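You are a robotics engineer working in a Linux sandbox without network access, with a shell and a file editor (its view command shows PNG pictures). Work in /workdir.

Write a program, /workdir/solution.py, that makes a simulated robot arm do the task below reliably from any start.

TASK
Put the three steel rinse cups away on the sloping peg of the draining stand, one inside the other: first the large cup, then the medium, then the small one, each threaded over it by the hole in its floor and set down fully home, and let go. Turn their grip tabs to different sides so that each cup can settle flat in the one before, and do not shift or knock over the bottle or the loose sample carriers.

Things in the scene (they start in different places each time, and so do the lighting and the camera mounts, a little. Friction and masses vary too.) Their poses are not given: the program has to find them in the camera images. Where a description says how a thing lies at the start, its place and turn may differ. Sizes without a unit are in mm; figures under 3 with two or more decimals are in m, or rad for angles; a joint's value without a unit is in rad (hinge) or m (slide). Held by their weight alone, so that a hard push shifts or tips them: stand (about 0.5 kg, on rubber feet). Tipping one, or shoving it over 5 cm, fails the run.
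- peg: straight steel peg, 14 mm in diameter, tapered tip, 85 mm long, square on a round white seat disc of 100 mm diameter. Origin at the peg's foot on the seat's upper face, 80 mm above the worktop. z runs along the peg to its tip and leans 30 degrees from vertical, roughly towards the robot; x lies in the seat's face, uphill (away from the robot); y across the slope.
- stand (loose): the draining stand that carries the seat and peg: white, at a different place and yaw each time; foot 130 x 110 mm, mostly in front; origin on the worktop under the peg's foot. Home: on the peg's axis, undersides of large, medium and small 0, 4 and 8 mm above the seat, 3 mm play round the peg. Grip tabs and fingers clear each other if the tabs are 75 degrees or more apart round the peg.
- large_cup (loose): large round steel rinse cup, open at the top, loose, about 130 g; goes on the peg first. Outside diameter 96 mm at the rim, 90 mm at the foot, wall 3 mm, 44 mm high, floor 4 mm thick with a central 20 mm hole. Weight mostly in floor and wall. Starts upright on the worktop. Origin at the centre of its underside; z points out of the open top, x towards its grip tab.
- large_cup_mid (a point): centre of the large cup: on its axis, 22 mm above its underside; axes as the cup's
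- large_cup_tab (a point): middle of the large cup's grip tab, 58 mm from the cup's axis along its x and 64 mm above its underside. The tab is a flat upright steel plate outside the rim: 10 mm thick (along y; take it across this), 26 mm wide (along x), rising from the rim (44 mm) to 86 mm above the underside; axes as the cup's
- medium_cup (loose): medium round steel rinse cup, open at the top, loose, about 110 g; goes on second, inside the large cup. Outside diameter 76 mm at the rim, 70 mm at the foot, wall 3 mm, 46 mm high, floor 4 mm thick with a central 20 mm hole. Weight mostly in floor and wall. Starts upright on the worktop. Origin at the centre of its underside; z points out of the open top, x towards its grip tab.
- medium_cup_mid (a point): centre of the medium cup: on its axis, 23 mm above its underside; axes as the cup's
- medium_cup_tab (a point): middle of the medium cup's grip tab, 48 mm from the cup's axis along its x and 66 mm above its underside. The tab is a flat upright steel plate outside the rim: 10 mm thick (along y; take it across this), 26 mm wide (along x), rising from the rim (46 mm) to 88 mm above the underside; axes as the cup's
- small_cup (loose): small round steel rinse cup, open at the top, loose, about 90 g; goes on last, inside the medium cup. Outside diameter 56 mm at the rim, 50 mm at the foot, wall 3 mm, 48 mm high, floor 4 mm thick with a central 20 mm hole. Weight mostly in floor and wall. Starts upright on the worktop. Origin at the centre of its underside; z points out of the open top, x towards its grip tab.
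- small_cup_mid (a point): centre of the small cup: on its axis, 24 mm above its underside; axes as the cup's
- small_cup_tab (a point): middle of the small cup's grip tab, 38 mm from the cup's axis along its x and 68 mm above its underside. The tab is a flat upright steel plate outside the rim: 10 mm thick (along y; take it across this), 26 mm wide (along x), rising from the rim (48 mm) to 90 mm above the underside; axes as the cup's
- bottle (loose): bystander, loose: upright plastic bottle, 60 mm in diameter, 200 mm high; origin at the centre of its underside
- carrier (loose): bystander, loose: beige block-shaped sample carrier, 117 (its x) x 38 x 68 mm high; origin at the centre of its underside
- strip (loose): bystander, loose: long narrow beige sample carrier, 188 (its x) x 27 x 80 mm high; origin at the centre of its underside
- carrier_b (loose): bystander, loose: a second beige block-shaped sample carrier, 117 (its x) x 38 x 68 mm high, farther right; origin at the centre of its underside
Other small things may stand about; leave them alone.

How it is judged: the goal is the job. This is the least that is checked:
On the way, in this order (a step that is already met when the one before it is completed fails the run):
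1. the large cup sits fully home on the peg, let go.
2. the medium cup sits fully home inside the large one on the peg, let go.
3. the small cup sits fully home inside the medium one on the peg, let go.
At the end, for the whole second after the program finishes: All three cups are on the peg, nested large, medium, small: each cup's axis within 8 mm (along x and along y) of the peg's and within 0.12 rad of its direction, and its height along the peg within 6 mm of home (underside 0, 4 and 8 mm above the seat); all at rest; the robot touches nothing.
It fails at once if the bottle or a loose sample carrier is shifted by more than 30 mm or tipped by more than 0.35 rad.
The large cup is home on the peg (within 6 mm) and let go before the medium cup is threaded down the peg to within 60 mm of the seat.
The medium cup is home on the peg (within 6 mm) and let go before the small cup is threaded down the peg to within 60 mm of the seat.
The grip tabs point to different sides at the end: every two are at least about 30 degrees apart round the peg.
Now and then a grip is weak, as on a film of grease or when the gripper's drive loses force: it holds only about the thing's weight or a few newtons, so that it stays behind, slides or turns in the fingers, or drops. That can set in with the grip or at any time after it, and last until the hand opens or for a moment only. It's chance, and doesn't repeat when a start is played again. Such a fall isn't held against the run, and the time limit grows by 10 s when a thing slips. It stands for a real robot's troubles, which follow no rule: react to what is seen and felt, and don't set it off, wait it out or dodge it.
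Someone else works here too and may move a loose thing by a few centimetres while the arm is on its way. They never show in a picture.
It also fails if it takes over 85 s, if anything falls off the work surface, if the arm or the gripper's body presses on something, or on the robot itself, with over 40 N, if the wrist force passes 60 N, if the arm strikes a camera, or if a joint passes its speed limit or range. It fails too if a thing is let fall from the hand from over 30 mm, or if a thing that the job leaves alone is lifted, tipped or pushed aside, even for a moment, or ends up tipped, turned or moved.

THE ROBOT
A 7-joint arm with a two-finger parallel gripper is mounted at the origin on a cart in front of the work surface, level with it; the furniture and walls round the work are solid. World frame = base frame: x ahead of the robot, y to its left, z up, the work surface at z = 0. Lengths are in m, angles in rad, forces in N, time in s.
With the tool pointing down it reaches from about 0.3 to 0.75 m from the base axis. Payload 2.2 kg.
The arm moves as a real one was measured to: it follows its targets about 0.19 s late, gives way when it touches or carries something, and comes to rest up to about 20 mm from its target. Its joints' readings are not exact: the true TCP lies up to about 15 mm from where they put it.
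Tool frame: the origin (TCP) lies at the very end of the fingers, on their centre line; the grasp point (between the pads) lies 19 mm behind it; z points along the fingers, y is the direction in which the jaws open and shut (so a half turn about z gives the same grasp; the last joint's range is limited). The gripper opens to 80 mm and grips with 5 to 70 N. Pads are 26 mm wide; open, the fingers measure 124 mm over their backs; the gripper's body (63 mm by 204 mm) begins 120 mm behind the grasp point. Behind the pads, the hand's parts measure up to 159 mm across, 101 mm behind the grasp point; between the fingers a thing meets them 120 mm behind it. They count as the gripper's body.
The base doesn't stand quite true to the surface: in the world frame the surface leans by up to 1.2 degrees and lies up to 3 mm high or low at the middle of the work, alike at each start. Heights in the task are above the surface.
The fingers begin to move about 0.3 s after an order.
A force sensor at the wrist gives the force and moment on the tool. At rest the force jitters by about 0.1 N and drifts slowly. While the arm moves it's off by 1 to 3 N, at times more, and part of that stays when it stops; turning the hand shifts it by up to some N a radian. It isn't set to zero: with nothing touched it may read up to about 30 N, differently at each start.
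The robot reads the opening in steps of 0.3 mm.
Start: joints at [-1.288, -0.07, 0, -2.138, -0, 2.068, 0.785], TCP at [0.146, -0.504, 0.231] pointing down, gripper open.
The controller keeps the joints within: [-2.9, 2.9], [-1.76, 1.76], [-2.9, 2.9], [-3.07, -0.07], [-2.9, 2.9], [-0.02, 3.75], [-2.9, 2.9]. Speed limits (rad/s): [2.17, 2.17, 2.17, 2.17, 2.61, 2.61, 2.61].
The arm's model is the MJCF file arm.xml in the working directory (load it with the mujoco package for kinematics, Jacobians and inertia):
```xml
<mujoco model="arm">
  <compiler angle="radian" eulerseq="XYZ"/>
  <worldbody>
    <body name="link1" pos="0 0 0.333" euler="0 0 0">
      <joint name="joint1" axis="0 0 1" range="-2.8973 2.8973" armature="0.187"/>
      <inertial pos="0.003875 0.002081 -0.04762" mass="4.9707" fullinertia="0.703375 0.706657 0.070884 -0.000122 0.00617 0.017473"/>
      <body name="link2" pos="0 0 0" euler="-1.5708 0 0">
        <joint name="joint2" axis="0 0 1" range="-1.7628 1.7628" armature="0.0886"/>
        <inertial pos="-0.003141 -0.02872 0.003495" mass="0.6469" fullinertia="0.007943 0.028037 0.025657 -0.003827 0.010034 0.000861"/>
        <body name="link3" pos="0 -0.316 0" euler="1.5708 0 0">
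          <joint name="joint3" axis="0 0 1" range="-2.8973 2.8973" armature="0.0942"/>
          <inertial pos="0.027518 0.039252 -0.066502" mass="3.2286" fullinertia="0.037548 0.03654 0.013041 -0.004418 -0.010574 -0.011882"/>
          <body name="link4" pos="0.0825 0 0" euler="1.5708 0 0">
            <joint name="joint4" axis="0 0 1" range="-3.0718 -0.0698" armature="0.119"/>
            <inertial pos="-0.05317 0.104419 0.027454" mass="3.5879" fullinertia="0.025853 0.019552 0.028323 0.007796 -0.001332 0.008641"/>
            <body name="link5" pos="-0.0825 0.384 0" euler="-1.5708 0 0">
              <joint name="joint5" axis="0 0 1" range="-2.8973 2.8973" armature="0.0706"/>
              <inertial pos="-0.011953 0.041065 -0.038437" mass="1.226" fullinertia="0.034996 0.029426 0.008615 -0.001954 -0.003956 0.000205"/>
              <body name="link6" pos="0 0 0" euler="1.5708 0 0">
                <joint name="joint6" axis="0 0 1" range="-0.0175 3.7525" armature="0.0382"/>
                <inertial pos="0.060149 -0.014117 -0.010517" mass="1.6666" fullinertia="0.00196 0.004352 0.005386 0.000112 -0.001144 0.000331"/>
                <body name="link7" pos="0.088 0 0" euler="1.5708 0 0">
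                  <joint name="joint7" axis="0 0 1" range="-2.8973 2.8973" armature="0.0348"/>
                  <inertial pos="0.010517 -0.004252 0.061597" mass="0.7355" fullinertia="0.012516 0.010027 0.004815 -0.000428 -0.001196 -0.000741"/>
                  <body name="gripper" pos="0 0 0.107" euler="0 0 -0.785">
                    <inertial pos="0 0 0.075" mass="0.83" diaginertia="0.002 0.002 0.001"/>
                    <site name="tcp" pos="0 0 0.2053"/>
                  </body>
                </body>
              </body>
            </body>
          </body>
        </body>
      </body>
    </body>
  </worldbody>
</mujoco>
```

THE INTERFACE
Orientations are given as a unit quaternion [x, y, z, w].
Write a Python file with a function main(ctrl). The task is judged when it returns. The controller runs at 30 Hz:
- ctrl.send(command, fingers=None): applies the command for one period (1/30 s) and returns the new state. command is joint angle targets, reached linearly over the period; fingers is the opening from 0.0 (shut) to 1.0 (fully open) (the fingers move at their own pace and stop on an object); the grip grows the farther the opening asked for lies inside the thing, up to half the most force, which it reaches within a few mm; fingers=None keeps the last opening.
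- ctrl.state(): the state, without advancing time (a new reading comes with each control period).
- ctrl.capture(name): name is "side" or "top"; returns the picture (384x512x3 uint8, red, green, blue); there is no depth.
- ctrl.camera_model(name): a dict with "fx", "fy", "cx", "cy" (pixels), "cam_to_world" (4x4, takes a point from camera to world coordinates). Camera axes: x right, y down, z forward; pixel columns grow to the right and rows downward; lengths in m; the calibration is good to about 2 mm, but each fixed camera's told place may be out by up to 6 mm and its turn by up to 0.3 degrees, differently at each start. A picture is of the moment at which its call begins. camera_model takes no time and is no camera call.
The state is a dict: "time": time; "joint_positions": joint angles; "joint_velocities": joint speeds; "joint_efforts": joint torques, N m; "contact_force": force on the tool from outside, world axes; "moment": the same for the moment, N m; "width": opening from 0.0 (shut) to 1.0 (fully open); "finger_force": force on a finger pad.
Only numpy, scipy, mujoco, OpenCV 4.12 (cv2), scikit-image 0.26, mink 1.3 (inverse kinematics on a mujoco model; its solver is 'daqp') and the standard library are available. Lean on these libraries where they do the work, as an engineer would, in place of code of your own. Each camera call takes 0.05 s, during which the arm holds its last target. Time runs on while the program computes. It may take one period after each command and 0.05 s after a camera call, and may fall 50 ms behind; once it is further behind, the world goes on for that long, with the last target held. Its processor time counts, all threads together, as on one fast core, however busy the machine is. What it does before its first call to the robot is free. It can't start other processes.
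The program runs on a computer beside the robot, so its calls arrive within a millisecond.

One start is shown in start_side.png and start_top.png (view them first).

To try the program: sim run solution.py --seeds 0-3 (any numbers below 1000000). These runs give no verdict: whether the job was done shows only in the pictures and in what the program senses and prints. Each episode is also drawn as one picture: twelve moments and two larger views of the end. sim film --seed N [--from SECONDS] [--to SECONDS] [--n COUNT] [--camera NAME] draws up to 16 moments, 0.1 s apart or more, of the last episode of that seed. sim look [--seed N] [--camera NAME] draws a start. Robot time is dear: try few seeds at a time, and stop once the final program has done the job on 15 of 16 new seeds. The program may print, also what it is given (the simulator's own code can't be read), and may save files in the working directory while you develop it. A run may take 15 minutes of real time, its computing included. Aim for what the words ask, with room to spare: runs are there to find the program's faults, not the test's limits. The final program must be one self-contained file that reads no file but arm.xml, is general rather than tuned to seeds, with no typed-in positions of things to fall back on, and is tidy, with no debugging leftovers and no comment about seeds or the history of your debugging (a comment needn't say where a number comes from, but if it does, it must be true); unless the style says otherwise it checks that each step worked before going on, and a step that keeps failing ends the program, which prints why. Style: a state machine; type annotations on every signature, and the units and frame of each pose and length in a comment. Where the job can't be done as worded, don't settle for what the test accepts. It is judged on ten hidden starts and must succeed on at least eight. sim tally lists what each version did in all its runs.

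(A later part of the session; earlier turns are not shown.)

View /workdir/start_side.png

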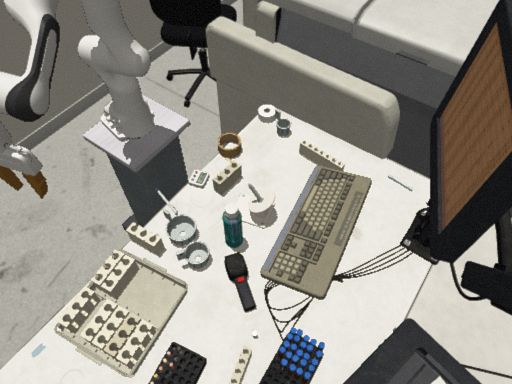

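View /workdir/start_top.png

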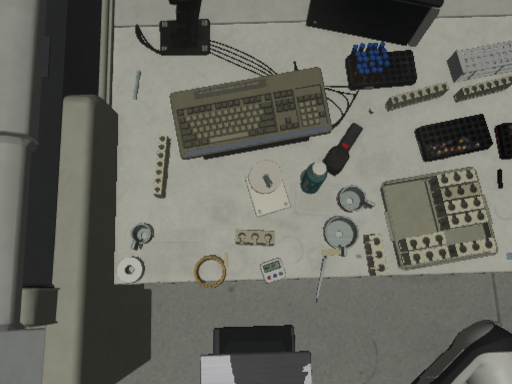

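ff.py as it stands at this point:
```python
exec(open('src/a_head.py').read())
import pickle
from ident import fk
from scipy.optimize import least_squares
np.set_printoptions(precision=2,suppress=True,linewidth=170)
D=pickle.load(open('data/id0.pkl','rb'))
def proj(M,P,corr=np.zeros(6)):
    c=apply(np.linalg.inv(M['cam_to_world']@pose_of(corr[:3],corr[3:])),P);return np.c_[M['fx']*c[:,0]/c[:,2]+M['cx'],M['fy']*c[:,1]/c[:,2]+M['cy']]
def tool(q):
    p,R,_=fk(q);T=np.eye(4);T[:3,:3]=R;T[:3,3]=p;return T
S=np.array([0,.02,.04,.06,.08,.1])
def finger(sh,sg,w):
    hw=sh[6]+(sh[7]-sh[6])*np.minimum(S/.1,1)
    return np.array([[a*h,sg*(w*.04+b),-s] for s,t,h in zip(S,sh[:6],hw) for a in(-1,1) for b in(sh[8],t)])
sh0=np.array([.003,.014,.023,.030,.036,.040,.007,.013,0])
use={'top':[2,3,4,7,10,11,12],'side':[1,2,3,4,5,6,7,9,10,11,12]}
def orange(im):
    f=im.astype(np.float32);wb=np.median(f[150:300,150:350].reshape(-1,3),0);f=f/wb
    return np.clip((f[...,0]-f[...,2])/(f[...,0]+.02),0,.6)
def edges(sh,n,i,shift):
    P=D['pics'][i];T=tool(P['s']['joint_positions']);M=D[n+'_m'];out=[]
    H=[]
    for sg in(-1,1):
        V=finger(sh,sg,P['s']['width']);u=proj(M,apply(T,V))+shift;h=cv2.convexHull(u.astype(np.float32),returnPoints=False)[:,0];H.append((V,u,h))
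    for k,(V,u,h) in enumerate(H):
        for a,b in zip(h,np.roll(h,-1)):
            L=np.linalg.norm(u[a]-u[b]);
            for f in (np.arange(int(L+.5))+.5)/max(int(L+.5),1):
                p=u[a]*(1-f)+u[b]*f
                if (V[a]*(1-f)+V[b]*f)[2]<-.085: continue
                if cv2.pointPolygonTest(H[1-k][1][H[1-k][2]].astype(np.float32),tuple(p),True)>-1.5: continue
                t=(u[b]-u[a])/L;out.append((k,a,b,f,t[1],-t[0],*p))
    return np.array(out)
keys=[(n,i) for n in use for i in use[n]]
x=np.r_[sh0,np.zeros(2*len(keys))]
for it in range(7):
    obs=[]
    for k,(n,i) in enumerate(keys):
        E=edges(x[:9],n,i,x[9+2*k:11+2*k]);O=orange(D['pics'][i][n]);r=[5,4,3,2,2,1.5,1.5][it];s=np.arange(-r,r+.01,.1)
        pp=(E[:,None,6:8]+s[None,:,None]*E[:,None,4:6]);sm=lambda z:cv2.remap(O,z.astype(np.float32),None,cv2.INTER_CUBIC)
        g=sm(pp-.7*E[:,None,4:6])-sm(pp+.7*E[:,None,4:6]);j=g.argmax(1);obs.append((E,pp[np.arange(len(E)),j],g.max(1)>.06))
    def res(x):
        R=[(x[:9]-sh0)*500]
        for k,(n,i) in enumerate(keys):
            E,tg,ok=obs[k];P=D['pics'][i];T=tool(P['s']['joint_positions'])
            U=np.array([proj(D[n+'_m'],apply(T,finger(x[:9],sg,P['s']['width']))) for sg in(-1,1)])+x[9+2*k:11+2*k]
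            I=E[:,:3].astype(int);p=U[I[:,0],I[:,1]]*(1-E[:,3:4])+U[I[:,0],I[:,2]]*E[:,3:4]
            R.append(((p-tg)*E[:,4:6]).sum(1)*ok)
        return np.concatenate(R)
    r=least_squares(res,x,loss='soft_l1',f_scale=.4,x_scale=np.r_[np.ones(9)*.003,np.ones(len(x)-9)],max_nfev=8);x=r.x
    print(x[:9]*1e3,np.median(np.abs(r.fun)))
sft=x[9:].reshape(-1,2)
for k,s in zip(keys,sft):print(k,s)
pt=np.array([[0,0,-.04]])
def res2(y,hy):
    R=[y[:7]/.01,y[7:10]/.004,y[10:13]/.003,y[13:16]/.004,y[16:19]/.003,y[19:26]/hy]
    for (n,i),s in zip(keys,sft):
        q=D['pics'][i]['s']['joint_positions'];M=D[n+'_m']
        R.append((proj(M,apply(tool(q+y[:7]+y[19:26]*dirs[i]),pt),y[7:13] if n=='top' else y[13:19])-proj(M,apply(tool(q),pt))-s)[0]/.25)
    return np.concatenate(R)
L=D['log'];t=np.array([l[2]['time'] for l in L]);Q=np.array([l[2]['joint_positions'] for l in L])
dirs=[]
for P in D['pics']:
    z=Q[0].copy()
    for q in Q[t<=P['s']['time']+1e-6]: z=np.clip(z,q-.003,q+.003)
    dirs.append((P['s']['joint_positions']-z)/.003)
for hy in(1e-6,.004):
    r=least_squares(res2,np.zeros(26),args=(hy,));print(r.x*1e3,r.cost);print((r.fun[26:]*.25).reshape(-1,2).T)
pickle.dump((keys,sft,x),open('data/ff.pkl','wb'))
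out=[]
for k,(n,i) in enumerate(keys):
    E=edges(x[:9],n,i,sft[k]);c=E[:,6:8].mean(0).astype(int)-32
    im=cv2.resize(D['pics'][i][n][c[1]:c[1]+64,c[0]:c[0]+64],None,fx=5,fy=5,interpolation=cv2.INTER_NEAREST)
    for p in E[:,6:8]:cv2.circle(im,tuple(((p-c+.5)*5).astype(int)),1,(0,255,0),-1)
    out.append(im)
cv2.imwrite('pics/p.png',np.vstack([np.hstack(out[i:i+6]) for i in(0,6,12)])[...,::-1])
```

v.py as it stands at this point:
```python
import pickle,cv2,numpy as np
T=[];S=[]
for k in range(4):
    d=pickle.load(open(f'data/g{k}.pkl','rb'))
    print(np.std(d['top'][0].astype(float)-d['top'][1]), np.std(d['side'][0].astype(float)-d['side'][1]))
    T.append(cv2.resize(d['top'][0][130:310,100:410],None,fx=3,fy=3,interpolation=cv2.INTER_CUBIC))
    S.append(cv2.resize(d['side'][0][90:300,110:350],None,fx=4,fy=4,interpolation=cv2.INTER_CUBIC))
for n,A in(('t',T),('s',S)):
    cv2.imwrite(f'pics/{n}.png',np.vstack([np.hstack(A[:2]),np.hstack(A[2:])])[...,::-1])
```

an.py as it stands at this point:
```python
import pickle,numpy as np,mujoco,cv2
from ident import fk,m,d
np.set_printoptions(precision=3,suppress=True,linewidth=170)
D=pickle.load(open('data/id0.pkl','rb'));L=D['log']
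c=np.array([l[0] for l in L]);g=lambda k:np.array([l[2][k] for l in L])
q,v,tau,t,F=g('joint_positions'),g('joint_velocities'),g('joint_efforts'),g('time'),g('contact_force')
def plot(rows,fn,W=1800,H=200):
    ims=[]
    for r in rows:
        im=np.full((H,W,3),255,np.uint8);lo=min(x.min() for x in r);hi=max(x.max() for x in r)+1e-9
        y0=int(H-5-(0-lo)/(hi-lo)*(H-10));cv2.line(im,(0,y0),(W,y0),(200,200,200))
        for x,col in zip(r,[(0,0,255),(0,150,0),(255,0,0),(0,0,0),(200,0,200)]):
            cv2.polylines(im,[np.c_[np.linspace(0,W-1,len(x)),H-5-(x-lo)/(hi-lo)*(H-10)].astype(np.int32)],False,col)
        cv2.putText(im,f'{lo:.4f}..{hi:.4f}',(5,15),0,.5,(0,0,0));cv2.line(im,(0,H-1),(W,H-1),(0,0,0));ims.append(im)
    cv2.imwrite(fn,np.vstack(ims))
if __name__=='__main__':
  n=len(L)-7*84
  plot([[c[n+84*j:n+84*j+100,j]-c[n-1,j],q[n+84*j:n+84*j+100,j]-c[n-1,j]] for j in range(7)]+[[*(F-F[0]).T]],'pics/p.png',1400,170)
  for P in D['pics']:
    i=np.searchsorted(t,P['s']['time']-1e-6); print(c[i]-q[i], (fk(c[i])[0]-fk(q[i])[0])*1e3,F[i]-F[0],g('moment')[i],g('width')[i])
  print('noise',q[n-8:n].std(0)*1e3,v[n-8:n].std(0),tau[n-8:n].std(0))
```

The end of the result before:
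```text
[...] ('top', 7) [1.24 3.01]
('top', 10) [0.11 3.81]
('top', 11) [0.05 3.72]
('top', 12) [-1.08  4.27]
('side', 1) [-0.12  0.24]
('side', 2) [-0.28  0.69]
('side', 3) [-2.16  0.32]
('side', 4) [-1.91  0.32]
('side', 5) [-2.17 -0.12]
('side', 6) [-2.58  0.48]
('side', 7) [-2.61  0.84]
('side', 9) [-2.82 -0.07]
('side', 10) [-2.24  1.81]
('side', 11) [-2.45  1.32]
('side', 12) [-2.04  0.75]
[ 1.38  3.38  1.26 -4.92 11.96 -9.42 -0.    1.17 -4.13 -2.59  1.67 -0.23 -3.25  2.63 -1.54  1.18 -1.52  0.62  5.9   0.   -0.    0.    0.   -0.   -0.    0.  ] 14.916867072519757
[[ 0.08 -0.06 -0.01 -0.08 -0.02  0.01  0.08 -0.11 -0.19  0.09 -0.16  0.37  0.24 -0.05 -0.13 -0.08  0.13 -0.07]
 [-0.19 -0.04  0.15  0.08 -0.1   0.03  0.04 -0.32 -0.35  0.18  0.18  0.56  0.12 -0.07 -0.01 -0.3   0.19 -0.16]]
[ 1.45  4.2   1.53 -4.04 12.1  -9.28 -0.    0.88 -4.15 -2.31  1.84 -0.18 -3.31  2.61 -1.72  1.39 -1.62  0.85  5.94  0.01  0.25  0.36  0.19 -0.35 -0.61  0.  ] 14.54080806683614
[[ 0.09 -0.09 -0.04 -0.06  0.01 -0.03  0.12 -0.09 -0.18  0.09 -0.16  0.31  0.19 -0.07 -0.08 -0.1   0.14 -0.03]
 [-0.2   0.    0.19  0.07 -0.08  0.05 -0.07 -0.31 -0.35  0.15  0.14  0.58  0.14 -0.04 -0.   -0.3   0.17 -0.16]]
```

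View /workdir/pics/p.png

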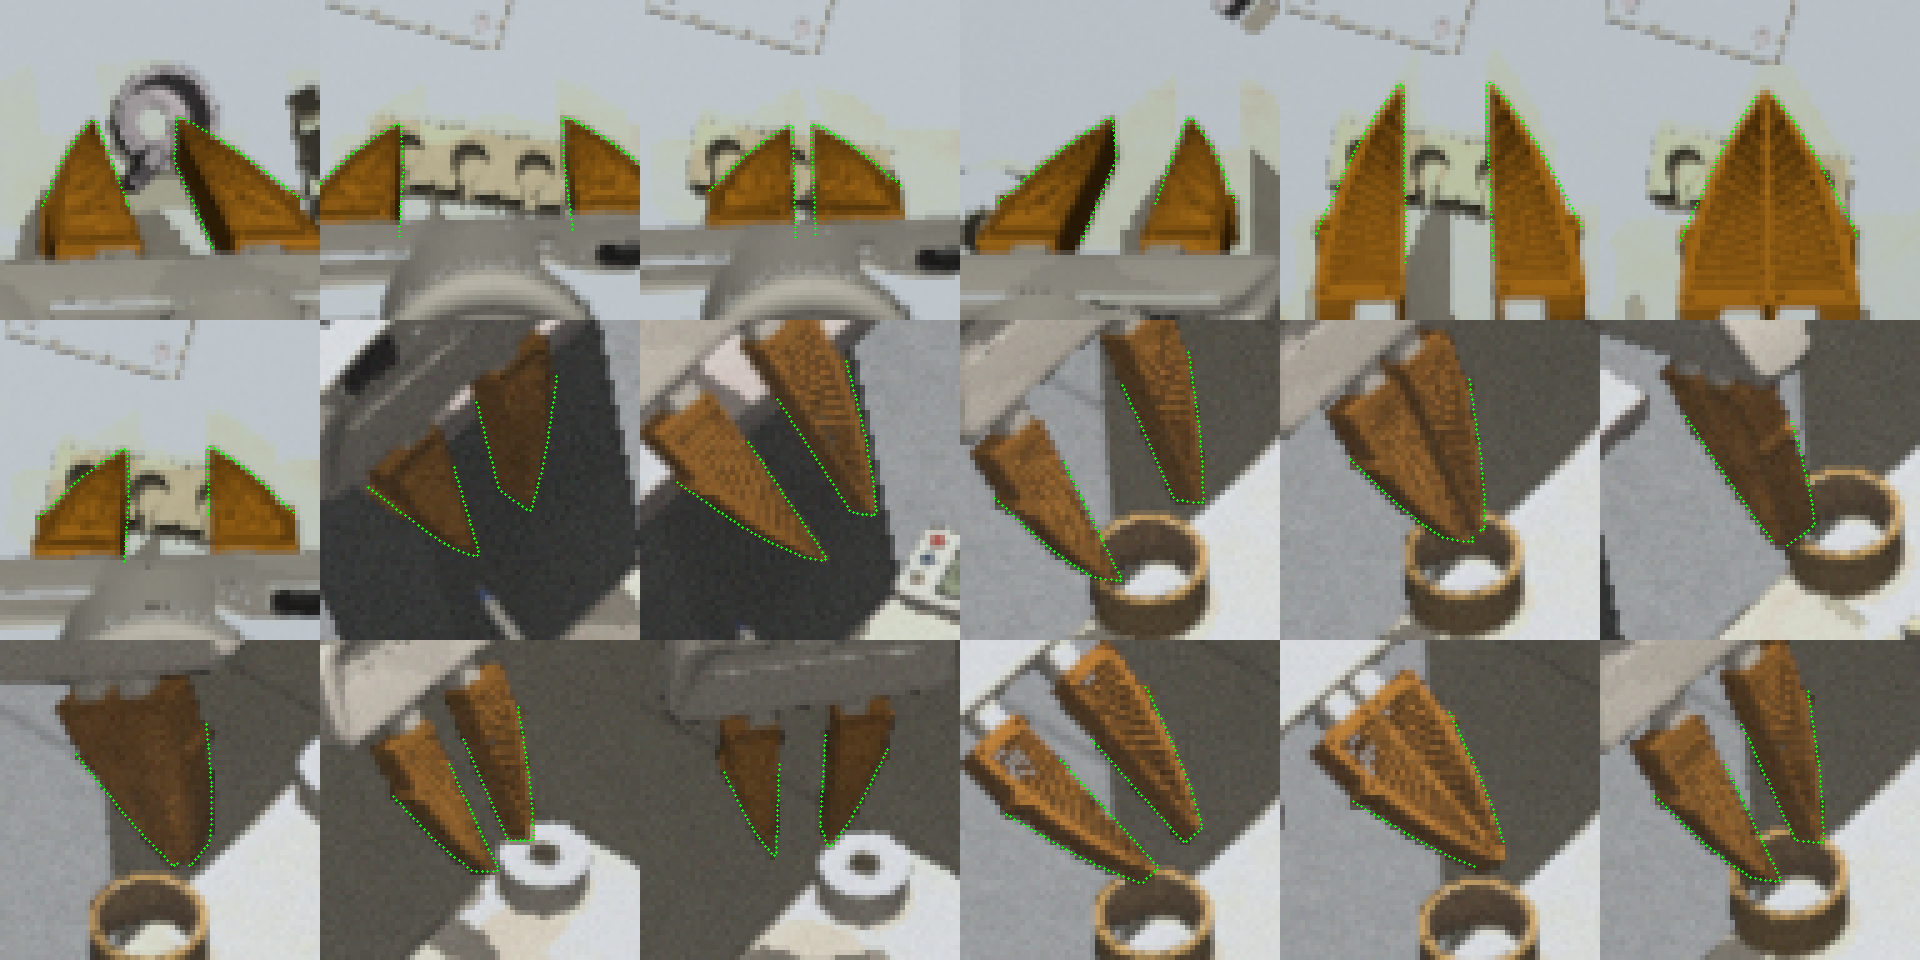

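```bash
cd /workdir; cat > src/b_vision.py <<'E'

# ----------------------------------------------------------------------------------------- shapes

@dataclass(frozen=True)
class Part:
    """A convex piece of a thing, whose outline shows as an edge in a picture."""
    corners: Array  # m, in the thing's frame
    polarity: int = 0  # +1: darker than its surround, -1: brighter, 0: either
    weight: float = 1.0
    cut: float = -np.inf  # m, the outline is ignored below this z of the thing's frame


@dataclass(frozen=True)
class Shape:
    """What is fitted to the pictures."""
    body: str | None  # the body in the Scene that moves with it
    parts: tuple[Part, ...]
    anchor: Sequence[float]  # m, in the thing's frame: the middle of what is seen
    channel: str = "colour"


@dataclass(frozen=True)
class Cup:
    """A rinse cup. Its frame: origin mid-underside, z out of the top, x towards the tab."""
    name: str
    radius: float  # m, outside, at the rim
    height: float  # m
    home: float  # m, underside above the seat when home

    @property
    def tab(self) -> Array:
        """Corners of the grip tab (m, cup frame)."""
        return box((self.radius - 0.003, -0.005, self.height),
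                   (self.radius + 0.023, 0.005, self.height + 0.042))

    @property
    def grasp(self) -> Array:
        """Tool pose in the cup frame when the tab is held; the fingertips stay above the rim."""
        return pose_of((self.radius + 0.010, 0, self.height + 0.008), (0, np.pi, 0))

    def shape(self, bowl: bool = True, tab: bool = True) -> Shape:
        """The outlines of the round bowl, of the tab, or of both."""
        radius, height = self.radius, self.height
        parts = []
        if bowl:
            parts += [Part(np.r_[ring(radius - 0.003, 0), ring(radius, height)]),
                      Part(ring(radius - 0.002, height), weight=0.6),
                      Part(ring(radius - 0.0057, 0.004), polarity=-1),
                      Part(ring(0.010, 0.003, 16), weight=1.5)]
        if tab:
            parts += [Part(self.tab), Part(self.tab[1::2], weight=0.5)]
        return Shape(self.name, tuple(parts), (0, 0, height / 2))


CUPS = (Cup("large", 0.048, 0.044, 0.000),
        Cup("medium", 0.038, 0.046, 0.004),
        Cup("small", 0.028, 0.048, 0.008))

PEG_LENGTH = 0.085  # m
PEG_IN_STAND = pose_of((0, 0, 0.080), (0, -np.pi / 6, 0))  # peg frame in the stand frame
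FOOT = ((-0.090, -0.055, 0.0), (0.040, 0.055, 0.008))  # m, stand frame, opposite corners
STAND = Shape("stand", (
    Part(apply(PEG_IN_STAND, np.r_[ring(0.007, 0, 12), ring(0.007, PEG_LENGTH - 0.012, 12),
                                   ring(0.003, PEG_LENGTH, 12)]), polarity=1, weight=3.0),
    Part(apply(PEG_IN_STAND, ring(0.050, 0))),
    Part(box(*FOOT), weight=0.5)), (-0.020, 0, 0.100))

BOTTLE_RADIUS, BOTTLE_HEIGHT = 0.030, 0.200  # m
BOTTLE = Shape("bottle", (Part(np.r_[ring(BOTTLE_RADIUS, 0, 16), ring(BOTTLE_RADIUS, 0.160, 16)],
                               polarity=-1),), (0, 0, 0.080), "teal")

FULL_OPENING = 0.080  # m
# A finger is a wedge: (distance behind the tip, thickness) in m.
FINGER_PROFILE = ((0.0, 0.002), (0.02, 0.0133), (0.04, 0.0225), (0.06, 0.0297), (0.08, 0.036),
                  (0.12, 0.039))


def finger_corners(side: int, opening: float) -> Array:
    """Corners (m, tool frame) of the finger on the +y or -y side at an opening (m)."""
    return np.array([(x, side * (opening / 2 + y), -back) for back, thickness in FINGER_PROFILE
                     for x in (-0.012, 0.012) for y in (-0.0004, thickness)])


def fingers_shape(opening: float) -> Shape:
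    """The outlines of both fingers (tool frame) at an opening (m)."""
    parts = tuple(Part(finger_corners(side, opening), polarity=-1, cut=-0.075) for side in (1, -1))
    return Shape(None, parts, (0, 0, -0.035), "orange")


class Scene:
    """Rough solid model of the arm and of the things found so far, for sight lines and gaps."""

    def __init__(self) -> None:
        spec = mujoco.MjSpec.from_file("arm.xml")
        self._add_arm(spec)
        self._add_things(spec)
        self.model = spec.compile()
        self.data = mujoco.MjData(self.model)
        for name in ("stand", "bottle", *(cup.name for cup in CUPS)):
            self.place(name, None)

    @staticmethod
    def _add_arm(spec: mujoco.MjSpec) -> None:
        kind = mujoco.mjtGeom
        for link, ends, radius in (("link2", (0, 0, 0, 0, -0.316, 0), 0.075),
                                   ("link4", (0, 0, -0.04, 0, 0, 0.04), 0.075),
                                   ("link4", (-0.06, 0.06, 0, -0.0825, 0.384, 0), 0.060),
                                   ("link5", (0, 0.04, -0.2, 0, 0.085, 0), 0.050),
                                   ("link6", (0.088, -0.03, 0, 0.088, 0.04, 0), 0.052)):
            spec.body(link).add_geom(type=kind.mjGEOM_CAPSULE, fromto=ends, size=(radius, 0, 0))
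        hand = spec.body("gripper")
        hand.add_geom(type=kind.mjGEOM_BOX, pos=(0, 0, 0.033), size=(0.032, 0.102, 0.033))
        hand.add_geom(type=kind.mjGEOM_BOX, pos=(0, 0.040, -0.025), size=(0.032, 0.045, 0.020))
        hand.add_geom(type=kind.mjGEOM_CYLINDER, pos=(0, 0, -0.04), size=(0.046, 0.04, 0))
        for side in (1, -1):
            name = f"finger{side}"
            spec.add_mesh(name=name, uservert=finger_corners(side, 0.001).ravel())
            spec.worldbody.add_body(name=name, mocap=True).add_geom(
                type=kind.mjGEOM_MESH, meshname=name)

    @staticmethod
    def _add_things(spec: mujoco.MjSpec) -> None:
        """The solids are a little slimmer than the things, so as not to hide their own edges."""
        kind = mujoco.mjtGeom
        for cup in CUPS:
            body = spec.worldbody.add_body(name=cup.name, mocap=True)
            body.add_geom(type=kind.mjGEOM_CYLINDER, pos=(0, 0, 0.0015),
                          size=(cup.radius - 0.004, 0.001, 0))
            body.add_geom(type=kind.mjGEOM_BOX, pos=cup.tab.mean(0), size=(0.012, 0.004, 0.020))
            lean = Rotation.from_euler("y", 0.003 / cup.height)
            for angle in np.linspace(0, 2 * np.pi, 20, endpoint=False):
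                turn = Rotation.from_euler("z", angle)
                body.add_geom(type=kind.mjGEOM_BOX,
                              pos=turn.apply((cup.radius - 0.0032, 0, cup.height / 2)),
                              quat=(turn * lean).as_quat(scalar_first=True),
                              size=(0.0004, cup.radius * 0.155, cup.height / 2 - 0.0005))
        stand = spec.worldbody.add_body(name="stand", mocap=True)
        for low, high, radius in ((0, PEG_LENGTH - 0.012, 0.006), (-0.005, -0.001, 0.049)):
            ends = apply(PEG_IN_STAND, np.array([(0, 0, low), (0, 0, high)]))
            stand.add_geom(type=kind.mjGEOM_CYLINDER, fromto=ends.ravel(), size=(radius, 0, 0))
        stand.add_geom(type=kind.mjGEOM_CYLINDER, pos=(0, 0, 0.03), size=(0.02, 0.03, 0))
        spec.worldbody.add_body(name="bottle", mocap=True).add_geom(
            name="bottle", type=kind.mjGEOM_CYLINDER, pos=(0, 0, BOTTLE_HEIGHT / 2),
            size=(BOTTLE_RADIUS - 0.001, BOTTLE_HEIGHT / 2, 0))

    def place(self, name: str, pose: Array | None) -> None:
        """Put a body at a pose, or out of the way if the pose is unknown."""
        pose = pose_of((0, 0, -5)) if pose is None else pose
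        index = self.model.body(name).mocapid[0]
        self.data.mocap_pos[index] = pose[:3, 3]
        mujoco.mju_mat2Quat(self.data.mocap_quat[index], pose[:3, :3].ravel())
        mujoco.mj_kinematics(self.model, self.data)

    def tool_pose(self, joints: Array) -> Array:
        """Put the arm at true joint angles (rad) and return the tool's pose."""
        self.data.qpos[:] = joints
        mujoco.mj_kinematics(self.model, self.data)
        pose = pose_of(self.data.site_xpos[0])
        pose[:3, :3] = self.data.site_xmat[0].reshape(3, 3)
        return pose

    def place_arm(self, joints: Array, opening: float) -> None:
        """Put the arm at true joint angles (rad) with its fingers at an opening (m)."""
        tool = self.tool_pose(joints)
        for side in (1, -1):
            self.place(f"finger{side}", tool @ pose_of((0, side * opening / 2, 0)))

    def visible(self, eye: Array, points: Array) -> Array:
        """Which points (m, world) can be seen from the eye (m, world)."""
        rays = points - eye
        lengths = np.linalg.norm(rays, axis=1)
        hits, geoms = np.zeros(len(rays)), np.zeros(len(rays), np.int32)
        mujoco.mj_multiRay(self.model, self.data, eye.copy(), (rays / lengths[:, None]).ravel(),
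                           None, True, -1, geoms, hits, None, len(rays), 3.0)
        return (hits < 0) | (hits > lengths - 0.003)

    def bottle_gap(self, held: Cup | None) -> float:
        """Distance (m, at most 0.1) from the bottle to the hand and the cup that it holds."""
        names = ["gripper", "link6", "finger1", "finger-1"] + ([held.name] if held else [])
        bodies = [self.model.body(name).id for name in names]
        bottle = self.model.geom("bottle").id
        return min(mujoco.mj_geomDistance(self.model, self.data, int(geom), bottle, 0.1, None)
                   for geom in np.flatnonzero(np.isin(self.model.geom_bodyid, bodies)))


# ------------------------------------------------------------------------------------ calibration

class Calibration:
    """Kalman filter for the errors of the camera mounts, the worktop and the joint readings."""

    MOUNT = {"top": slice(0, 6), "side": slice(6, 12)}  # m and rad, in the camera's frame
    WORKTOP = slice(12, 15)  # height (m), lean about x and y (rad)
    JOINTS = slice(15, 22)  # rad, true minus read
    PIVOT = np.array([0.5, 0.0, 0.0])  # m, world: where the worktop's height is counted

    def __init__(self, models: dict[str, dict[str, Any]]) -> None:
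        self.models = models
        self.errors = np.zeros(22)
        mount = [0.004] * 3 + [0.003] * 3
        self.covariance = np.diag(np.r_[mount, mount, 0.003, 0.012, 0.012, [0.007] * 7] ** 2)

    def camera_pose(self, name: str) -> Array:
        """Pose of a camera."""
        error = self.errors[self.MOUNT[name]]
        return np.asarray(self.models[name]["cam_to_world"]) @ pose_of(error[:3], error[3:])

    def project(self, name: str, points: Array) -> Array:
        """Pixels at which points (m, world) show in a camera."""
        model, pose = self.models[name], self.camera_pose(name)
        local = (points - pose[:3, 3]) @ pose[:3, :3]
        return (local[..., :2] / local[..., 2:] * (model["fx"], model["fy"])
                + (model["cx"], model["cy"]))

    def upright(self, x: float, y: float, yaw: float) -> Array:
        """Pose of a thing that stands on the worktop at x, y (m, world), turned by yaw (rad)."""
        height, roll, pitch = self.errors[self.WORKTOP]
        z = height + roll * (y - self.PIVOT[1]) - pitch * (x - self.PIVOT[0])
        return pose_of((x, y, z), (roll, pitch, 0)) @ pose_of(turn=(0, 0, yaw))

    def levelled(self, pose: Array) -> Array:
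        """The pose set upright on the worktop."""
        return self.upright(pose[0, 3], pose[1, 3], heading(pose))

    def true_joints(self, readings: Array) -> Array:
        """Joint angles (rad) for joint readings (rad)."""
        return readings + self.errors[self.JOINTS]

    def update(self, point: Callable[[], Array], pixels: dict[str, Array],
               freedom: Sequence[float]) -> None:
        """Learn from the pixels at which a point was seen.

        point() gives its place (m, world) under the present calibration; freedom is how far
        (m, standard deviation along the world axes) it may lie from there for other reasons.
        """
        def predict(offset: Array | float = 0.0) -> Array:
            place = point() + offset
            return np.concatenate([self.project(name, place) for name in pixels])

        step, errors, expected = 1e-5, self.errors, predict()
        loose = np.array([predict(step * axis) - expected for axis in np.diag(freedom)]).T / step
        columns = []
        for axis in np.eye(len(errors)):
            self.errors = errors + step * axis
            columns.append((predict() - expected) / step)
        jacobian = np.array(columns).T
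        noise = loose @ loose.T + 0.3 ** 2 * np.eye(len(expected))
        surprise = np.concatenate(list(pixels.values())) - expected
        weight = np.linalg.inv(jacobian @ self.covariance @ jacobian.T + noise)
        self.errors = errors
        if surprise @ weight @ surprise < 30:
            gain = self.covariance @ jacobian.T @ weight
            self.errors = errors + gain @ surprise
            self.covariance = self.covariance - gain @ jacobian @ self.covariance


# ---------------------------------------------------------------------------------------- fitting

def sample(image: Array, pixels: Array, method: int = cv2.INTER_LINEAR) -> Array:
    """Values of an image at a two-dimensional array of pixels, with the channels last."""
    values = cv2.remap(image, pixels.astype(np.float32), None, method,
                       borderMode=cv2.BORDER_REPLICATE)
    return values.reshape(*pixels.shape[:2], -1)


class Picture:
    """One camera picture, and the channels and edge maps made from it on demand."""

    FAINT = {"colour": 0.04, "orange": 0.08, "teal": 0.08}  # step per pixel that counts half

    def __init__(self, rgb: Array) -> None:
        white = np.percentile(rgb[::8, ::8].reshape(-1, 3), 75, axis=0)
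        self._channels = {"colour": rgb.astype(np.float32) / white.astype(np.float32)}
        self._edges: dict[str, Array] = {}

    def channel(self, name: str) -> Array:
        """The white-balanced picture, or how orange or how teal each pixel is."""
        if name not in self._channels:
            red, green, blue = cv2.split(self._channels["colour"])
            high, low = (red, blue) if name == "orange" else (np.minimum(green, blue), red)
            self._channels[name] = np.clip((high - low) / (high + 0.03), 0, 0.6)[..., None]
        return self._channels[name]

    def edges(self, name: str) -> Array:
        """Per pixel: the edge direction as a doubled angle (2 values) and as a vector (2 more)."""
        if name not in self._edges:
            slopes = [(cv2.Scharr(plane, -1, 1, 0, scale=1 / 32),
                       cv2.Scharr(plane, -1, 0, 1, scale=1 / 32))
                      for plane in cv2.split(self.channel(name))]
            xx, yy, xy, x, y = (sum(terms) / len(slopes) for terms in zip(
                *((dx * dx, dy * dy, dx * dy, dx, dy) for dx, dy in slopes)))
            power = xx + yy + self.FAINT[name] ** 2
            root = np.sqrt(power)
            self._edges[name] = cv2.merge([(xx - yy) / power, 2 * xy / power, x / root, y / root])
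        return self._edges[name]


@dataclass
class Outline:
    """The visible samples along a shape's edges in one camera."""
    points: Array  # m, in the thing's frame
    normals: Array  # outward unit vectors in the picture
    polarity: Array
    weight: Array
    share: float  # how much of the edges is not hidden, 0 to 1

    def support(self, edges: Array, pixels: Array) -> Array:
        """Weighted edge evidence, summed along each row of pixels at which the samples may lie."""
        x, y = self.normals.T
        signed = self.polarity != 0
        pattern = np.c_[(x * x - y * y) * ~signed, 2 * x * y * ~signed,
                        x * self.polarity, y * self.polarity] * self.weight[:, None]
        return sample(edges, pixels).reshape(len(pixels), -1) @ pattern.ravel().astype(np.float32)


@dataclass
class Fit:
    """A shape fitted to pictures."""
    pose: Array
    score: float  # mean edge evidence along the outlines: 0 for clutter, near 1 for a sharp match
    scores: dict[str, float] = field(default_factory=dict)  # the same for each camera with a view
    pixels: dict[str, Array] = field(default_factory=dict)  # where each of them shows the anchor


class Fitter:
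    """Fits the outlines of shapes to the latest pictures."""

    def __init__(self, scene: Scene, calibration: Calibration) -> None:
        self.scene = scene
        self.calibration = calibration
        self.pictures: dict[str, Picture] = {}

    def outline(self, shape: Shape, pose: Array, camera: str, spacing: float) -> Outline:
        """Samples about a spacing (pixels) apart along the edges that a camera can see."""
        rows = []
        for part in shape.parts:
            pixels = self.calibration.project(camera, apply(pose, part.corners))
            hull = cv2.convexHull(pixels.astype(np.float32), returnPoints=False)[:, 0]
            hull = np.append(hull, hull[0])
            sides = np.diff(pixels[hull], axis=0)
            lengths = np.hypot(*sides.T) + 1e-9
            ends = np.r_[0, np.cumsum(lengths)]
            along = np.arange(spacing / 2, ends[-1], spacing)
            side = np.searchsorted(ends, along) - 1
            blend = ((along - ends[side]) / lengths[side])[:, None]
            points = part.corners[hull[side]] * (1 - blend) + part.corners[hull[side + 1]] * blend
            normals = sides[side, ::-1] * (1, -1) / lengths[side, None]
            traits = np.tile((part.polarity, part.weight), (len(along), 1))
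            rows.append(np.c_[points, normals, traits][points[:, 2] > part.cut])
        table = np.concatenate(rows)
        if shape.body:
            self.scene.place(shape.body, pose)
        eye = self.calibration.camera_pose(camera)
        rays = apply(pose, table[:, :3]) + 0.001 * table[:, 3:5] @ eye[:3, :2].T * (not shape.body)
        seen = self.scene.visible(eye[:3, 3], rays)
        table = table[seen]
        return Outline(table[:, :3], table[:, 3:5], table[:, 5], table[:, 6], float(seen.mean()))

    def _outlines(self, shape: Shape, pose: Array, spacing: float,
                  cameras: Sequence[str] = CAMERAS) -> dict[str, Outline]:
        outlines = {camera: self.outline(shape, pose, camera, spacing) for camera in cameras}
        return {camera: outline for camera, outline in outlines.items() if outline.share > 0.15}

    def search(self, shape: Shape, poses: Sequence[Array], offsets: Array,
               cameras: Sequence[str] = CAMERAS) -> Fit:
        """The best of the poses, each tried at all the offsets (m, world)."""
        best = Fit(poses[0], -1.0)
        for pose in poses:
            total, weight = np.zeros(len(offsets)), 1e-9
            anchor = apply(pose, np.array(shape.anchor))
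            for camera, outline in self._outlines(shape, pose, 2.0, cameras).items():
                pixels = self.calibration.project(camera, apply(pose, outline.points))
                shifts = (self.calibration.project(camera, anchor + offsets)
                          - self.calibration.project(camera, anchor))
                total += outline.support(
                    self.pictures[camera].edges(shape.channel),
                    pixels.astype(np.float32) + shifts[:, None].astype(np.float32))
                weight += outline.weight.sum()
            index = int(total.argmax())
            if total[index] / weight > best.score:
                best = Fit(shifted(pose, offsets[index]), float(total[index] / weight))
        return best

    def _align(self, shape: Shape, pose: Array, camera: str, reach: float) -> Array:
        """The shift (pixels), within a reach, that best lays the outline on one picture."""
        shifts = grid((reach, reach, 0), 0.5)[:, :2]
        for outline in self._outlines(shape, pose, 1.5, [camera]).values():
            pixels = self.calibration.project(camera, apply(pose, outline.points))
            edges = self.pictures[camera].edges(shape.channel)
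            return shifts[outline.support(edges, pixels + shifts[:, None]).argmax()]
        return np.zeros(2)

    def _nearest_edges(self, camera: str, channel: str, outline: Outline, pixels: Array,
                       reach: float) -> tuple[Array, Array]:
        """Distance (pixels) along each normal to the likeliest edge, and the trust in it."""
        steps = np.arange(-12, 13) * 0.25
        lines = pixels[:, None] + steps[:, None] * outline.normals[:, None]
        values = sample(self.pictures[camera].channel(channel), lines, cv2.INTER_CUBIC)
        slope, steps = values[:, 4:] - values[:, :-4], steps[3:-3]
        strength = np.sqrt((slope ** 2).mean(2)) * (slope.sum(2) * outline.polarity[:, None] >= 0)
        before, middle, after = strength[:, :-2], strength[:, 1:-1], strength[:, 2:]
        trust = middle / (middle + 2 * Picture.FAINT[channel]) * (middle >= before) * (middle > after)
        pick = np.arange(len(pixels)), (trust * np.exp(-0.5 * (steps / reach) ** 2)).argmax(1)
        bend = np.minimum(before[pick] - 2 * middle[pick] + after[pick], -1e-6)
        distance = steps[pick[1]] + 0.25 * np.clip((before[pick] - after[pick]) / (2 * bend), -1, 1)
        return distance, trust[pick] / (1 + (distance / (0.5 * reach)) ** 2)

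    def refine(self, shape: Shape, start: Array, freedom: Sequence[float], slack: float = 0.3) -> Fit:
        """Fit a pose to a fraction of a pixel by robust Gauss-Newton steps.

        freedom: how far the pose may stray from the start (standard deviations, 3 in m and 3 in
        rad, own frame). slack: how far (pixels) each picture may be out of register.
        """
        def posed(values: Array) -> Array:
            return start @ pose_of(values[:3], values[3:6])

        project = self.calibration.project
        prior = 1 / np.maximum(np.r_[freedom, [slack] * 4], 1e-6) ** 2
        slots = {"top": slice(6, 8), "side": slice(8, 10)}
        values = np.zeros(10)
        if slack > 1:
            for camera in CAMERAS:
                values[slots[camera]] = self._align(shape, start, camera, slack)
        for count, reach in enumerate((1.5, 1.2, 1.0, 0.8, 0.8, 0.8)):
            pose = posed(values)
            if count % 2 == 0:
                outlines = self._outlines(shape, pose, 1.0)
            nudged = np.array([posed(values + 1e-5 * axis) for axis in np.eye(10)[:6]])
            hessian, gradient = np.diag(prior), -prior * values
            for camera, outline in outlines.items():
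                pixels = project(camera, apply(pose, outline.points))
                moved = project(camera, outline.points @ nudged[:, :3, :3].transpose(0, 2, 1)
                                + nudged[:, None, :3, 3])
                jacobian = np.zeros((len(pixels), 10))
                jacobian[:, :6] = ((moved - pixels) * outline.normals).sum(2).T / 1e-5
                jacobian[:, slots[camera]] = outline.normals
                distance, trust = self._nearest_edges(camera, shape.channel, outline,
                                                      pixels + values[slots[camera]], reach)
                weighted = jacobian.T * (3.0 * trust * outline.weight)
                hessian += weighted @ jacobian
                gradient += weighted @ distance
            values += np.linalg.solve(hessian, gradient)
        fit, weights = Fit(posed(values), 0.0), []
        for camera, outline in outlines.items():
            shift = values[slots[camera]]
            pixels = project(camera, apply(fit.pose, outline.points)) + shift
            weights.append(outline.weight.sum())
            fit.scores[camera] = float(outline.support(
                self.pictures[camera].edges(shape.channel), pixels[None])[0] / weights[-1])
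            if outline.share > 0.4:
                fit.pixels[camera] = project(camera, apply(fit.pose, np.array(shape.anchor))) + shift
        if weights:
            fit.score = float(np.average(list(fit.scores.values()), weights=weights))
        return fit

E
cat > tv.py <<'E'
import pickle,time,sys
exec(open('src/a_head.py').read()+open('src/b_vision.py').read())
np.set_printoptions(precision=3,suppress=True,linewidth=170)
def draw(F,raw,shape,fit,cam,size=64,z=5):
    o=F.outline(shape,fit.pose,cam,1.5);px=F.calibration.project(cam,apply(fit.pose,o.points));a=F.calibration.project(cam,apply(fit.pose,np.array(shape.anchor)))
    if cam in fit.pixels: px=px+fit.pixels[cam]-a
    c=np.clip(a.astype(int)-size//2,0,(512-size,384-size))
    im=cv2.resize(raw[cam][c[1]:c[1]+size,c[0]:c[0]+size],None,fx=z,fy=z,interpolation=cv2.INTER_CUBIC)
    for p in px:cv2.circle(im,tuple(((p-c+.5)*z).astype(int)),1,(255,0,0),-1)
    cv2.putText(im,f'{fit.scores.get(cam,0):.2f}',(3,15),0,.5,(0,0,255),2)
    return im
def load(k):
    if k<4:
        d=pickle.load(open(f'data/g{k}.pkl','rb'));return {n:d[n][0] for n in CAMERAS},{n:d[n+'_m'] for n in CAMERAS},d['s']
    d=pickle.load(open('data/id0.pkl','rb'));return d['pics'][0],{n:d[n+'_m'] for n in CAMERAS},d['pics'][0]['s']
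if __name__=='__main__':
  rows=[]
  for k in range(5):
    raw,M,s=load(k);S=Scene();C=Calibration(M);F=Fitter(S,C);S.place_arm(s['joint_positions'],.08)
    F.pictures={n:Picture(raw[n]) for n in CAMERAS};row=[]
    for shape,yaws in [(STAND,np.radians(np.arange(-40,41,10)))]+[(c.shape(tab=False),[0]) for c in CUPS]+[(BOTTLE,[0])]:
        t=time.process_time()
        fs=[F.search(shape,[C.upright(x,y,a) for a in yaws],grid((.06,.06,0),.003),['top']) for x in np.arange(.33,.72,.12) for y in np.arange(-.42,.43,.12)]
        fs.sort(key=lambda f:-f.score);t1=time.process_time()
        rs=[F.refine(shape,C.levelled(f.pose),[.003,.003,0,0,0,.2],5) for f in fs[:4]];t2=time.process_time()
        print(k,shape.body,f'{t1-t:.2f} {(t2-t1)/4:.3f}',[(f.pose[:2,3].round(2).tolist(),round(f.score,2),[round(v,2) for v in r.scores.values()]) for f,r in zip(fs,rs)])
        b=max(rs,key=lambda r:r.score)
        if shape is not BOTTLE: row+=[draw(F,raw,shape,b,c,*((80,3) if shape is STAND else (48,5))) for c in CAMERAS]
        S.place(shape.body,None)
    rows.append(np.hstack(row))
  cv2.imwrite('pics/p.png',np.vstack(rows)[...,::-1])
E
sed -i '1s/.*/import pickle,time,sys/' tv.py; OMP_NUM_THREADS=1 python tv.py
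```

View /workdir/pics/p.png

```text
0 stand 2.28 0.029 [([0.65, -0.07], 0.58, [0.57, 0.66]), ([0.57, -0.24], 0.37, [0.36, 0.34]), ([0.5, -0.15], 0.36, [0.37, 0.29]), ([0.57, -0.24], 0.36, [0.39, 0.36])]
0 large 0.27 0.028 [([0.53, -0.25], 0.69, [0.7, 0.82]), ([0.53, -0.24], 0.55, [0.7, 0.81]), ([0.4, 0.36], 0.39, [0.39, 0.34]), ([0.4, 0.36], 0.38, [0.39, 0.34])]
0 medium 0.22 0.024 [([0.47, -0.13], 0.63, [0.66, 0.76]), ([0.39, 0.12], 0.62, [0.6, 0.58]), ([0.39, 0.12], 0.61, [0.6, 0.58]), ([0.39, 0.12], 0.6, [0.6, 0.57])]
0 small 0.17 0.022 [([0.49, 0.21], 0.62, [0.64, 0.6]), ([0.47, -0.13], 0.46, [0.43, 0.41]), ([0.4, 0.34], 0.39, [0.39, 0.54]), ([0.4, -0.47], 0.38, [0.34, 0.22])]
0 bottle 0.09 0.013 [([0.67, -0.19], 0.79, [0.78, 0.82]), ([0.63, -0.2], 0.2, [0.17, 0.15]), ([0.66, -0.24], 0.13, [0.12, 0.18]), ([0.37, -0.09], 0.11, [0.08, 0.03])]
1 stand 2.37 0.034 [([0.58, 0.1], 0.56, [0.59, 0.66]), ([0.63, -0.2], 0.41, [0.41, 0.25]), ([0.63, -0.21], 0.39, [0.4, 0.26]), ([0.46, -0.28], 0.39, [0.36, 0.2])]
1 large 0.33 0.033 [([0.54, 0.29], 0.74, [0.72, 0.76]), ([0.38, 0.13], 0.35, [0.34, 0.53]), ([0.4, 0.37], 0.33, [0.34, 0.24]), ([0.59, 0.1], 0.3, [0.3, 0.23])]
1 medium 0.23 0.024 [([0.61, -0.21], 0.68, [0.7, 0.77]), ([0.38, 0.14], 0.6, [0.61, 0.46]), ([0.54, 0.28], 0.49, [0.5, 0.46]), ([0.39, 0.13], 0.47, [0.61, 0.49])]
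1 small 0.17 0.021 [([0.45, -0.28], 0.63, [0.62, 0.71]), ([0.38, 0.14], 0.42, [0.39, 0.39]), ([0.61, -0.21], 0.4, [0.41, 0.43]), ([0.45, -0.48], 0.4, [0.44, 0.25])]
1 bottle 0.08 0.012 [([0.68, -0.15], 0.87, [0.85, 0.75]), ([0.7, -0.11], 0.32, [0.23, 0.18]), ([0.39, 0.36], 0.14, [0.14, 0.05]), ([0.4, 0.36], 0.13, [0.13, 0.05])]
2 stand 2.43 0.028 [([0.57, -0.02], 0.6, [0.58, 0.66]), ([0.42, 0.14], 0.39, [0.38, 0.11]), ([0.6, -0.19], 0.39, [0.38, 0.32]), ([0.61, -0.33], 0.39, [0.37, 0.27])]
2 large 0.29 0.028 [([0.52, -0.24], 0.67, [0.68, 0.7]), ([0.52, -0.24], 0.66, [0.69, 0.71]), ([0.39, 0.12], 0.43, [0.35, 0.54]), ([0.4, 0.24], 0.42, [0.41, 0.27])]
2 medium 0.24 0.025 [([0.39, 0.12], 0.66, [0.65, 0.49]), ([0.4, 0.12], 0.65, [0.65, 0.52]), ([0.4, 0.12], 0.64, [0.65, 0.52]), ([0.39, 0.12], 0.62, [0.65, 0.49])]
2 small 0.19 0.022 [([0.59, -0.34], 0.62, [0.66, 0.64]), ([0.4, 0.34], 0.39, [0.4, 0.48]), ([0.39, 0.11], 0.37, [0.37, 0.43]), ([0.39, 0.14], 0.36, [0.34, 0.4])]
2 bottle 0.09 0.013 [([0.62, -0.18], 0.81, [0.79, 0.83]), ([0.63, -0.18], 0.48, [0.78, 0.84]), ([0.4, -0.05], 0.1, [0.1, 0.02]), ([0.34, -0.07], 0.09, [0.08, 0.04])]
3 stand 2.35 0.023 [([0.63, 0.04], 0.56, [0.58, 0.64]), ([0.63, 0.03], 0.54, [0.57, 0.64]), ([0.41, -0.46], 0.39, [0.37, 0.19]), ([0.51, 0.14], 0.35, [0.31, 0.16])]
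3 large 0.25 0.022 [([0.51, -0.08], 0.61, [0.57, 0.61]), ([0.51, -0.08], 0.52, [0.57, 0.61]), ([0.39, 0.12], 0.45, [0.33, 0.51]), ([0.56, -0.28], 0.36, [0.37, 0.34])]
3 medium 0.20 0.017 [([0.56, -0.27], 0.6, [0.59, 0.66]), ([0.39, 0.13], 0.56, [0.57, 0.58]), ([0.4, 0.13], 0.55, [0.55, 0.57]), ([0.39, 0.12], 0.52, [0.57, 0.56])]
3 small 0.15 0.020 [([0.39, 0.11], 0.55, [0.53, 0.41]), ([0.56, 0.22], 0.55, [0.54, 0.67]), ([0.39, 0.11], 0.53, [0.54, 0.41]), ([0.56, -0.28], 0.42, [0.41, 0.46])]
3 bottle 0.09 0.013 [([0.64, -0.19], 0.78, [0.88, 0.64]), ([0.63, -0.18], 0.4, [0.88, 0.66]), ([0.63, -0.25], 0.18, [0.2, 0.24]), ([0.63, -0.25], 0.14, [0.2, 0.0])]
4 stand 2.12 0.028 [([0.68, 0.02], 0.54, [0.56, 0.56]), ([0.64, -0.31], 0.4, [0.4, 0.24]), ([0.41, -0.43], 0.38, [0.35, 0.06]), ([0.64, -0.18], 0.36, [0.35, 0.18])]
4 large 0.29 0.027 [([0.56, 0.16], 0.63, [0.65, 0.78]), ([0.38, 0.12], 0.36, [0.37, 0.6]), ([0.4, 0.38], 0.3, [0.3, 0.34]), ([0.4, -0.38], 0.3, [0.31, 0.15])]
4 medium 0.23 0.028 [([0.62, -0.31], 0.66, [0.69, 0.74]), ([0.38, 0.13], 0.6, [0.61, 0.53]), ([0.38, 0.12], 0.58, [0.61, 0.53]), ([0.39, 0.13], 0.53, [0.61, 0.52])]
4 small 0.20 0.025 [([0.47, -0.24], 0.59, [0.6, 0.72]), ([0.61, -0.31], 0.44, [0.43, 0.44]), ([0.47, -0.24], 0.42, [0.6, 0.72]), ([0.39, 0.34], 0.38, [0.4, 0.51])]
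4 bottle 0.10 0.013 [([0.63, -0.18], 0.66, [0.75, 0.59]), ([0.64, -0.19], 0.6, [0.74, 0.61]), ([0.63, -0.25], 0.09, [0.09, 0.13]), ([0.63, -0.25], 0.09, [0.09, 0.13])]
```

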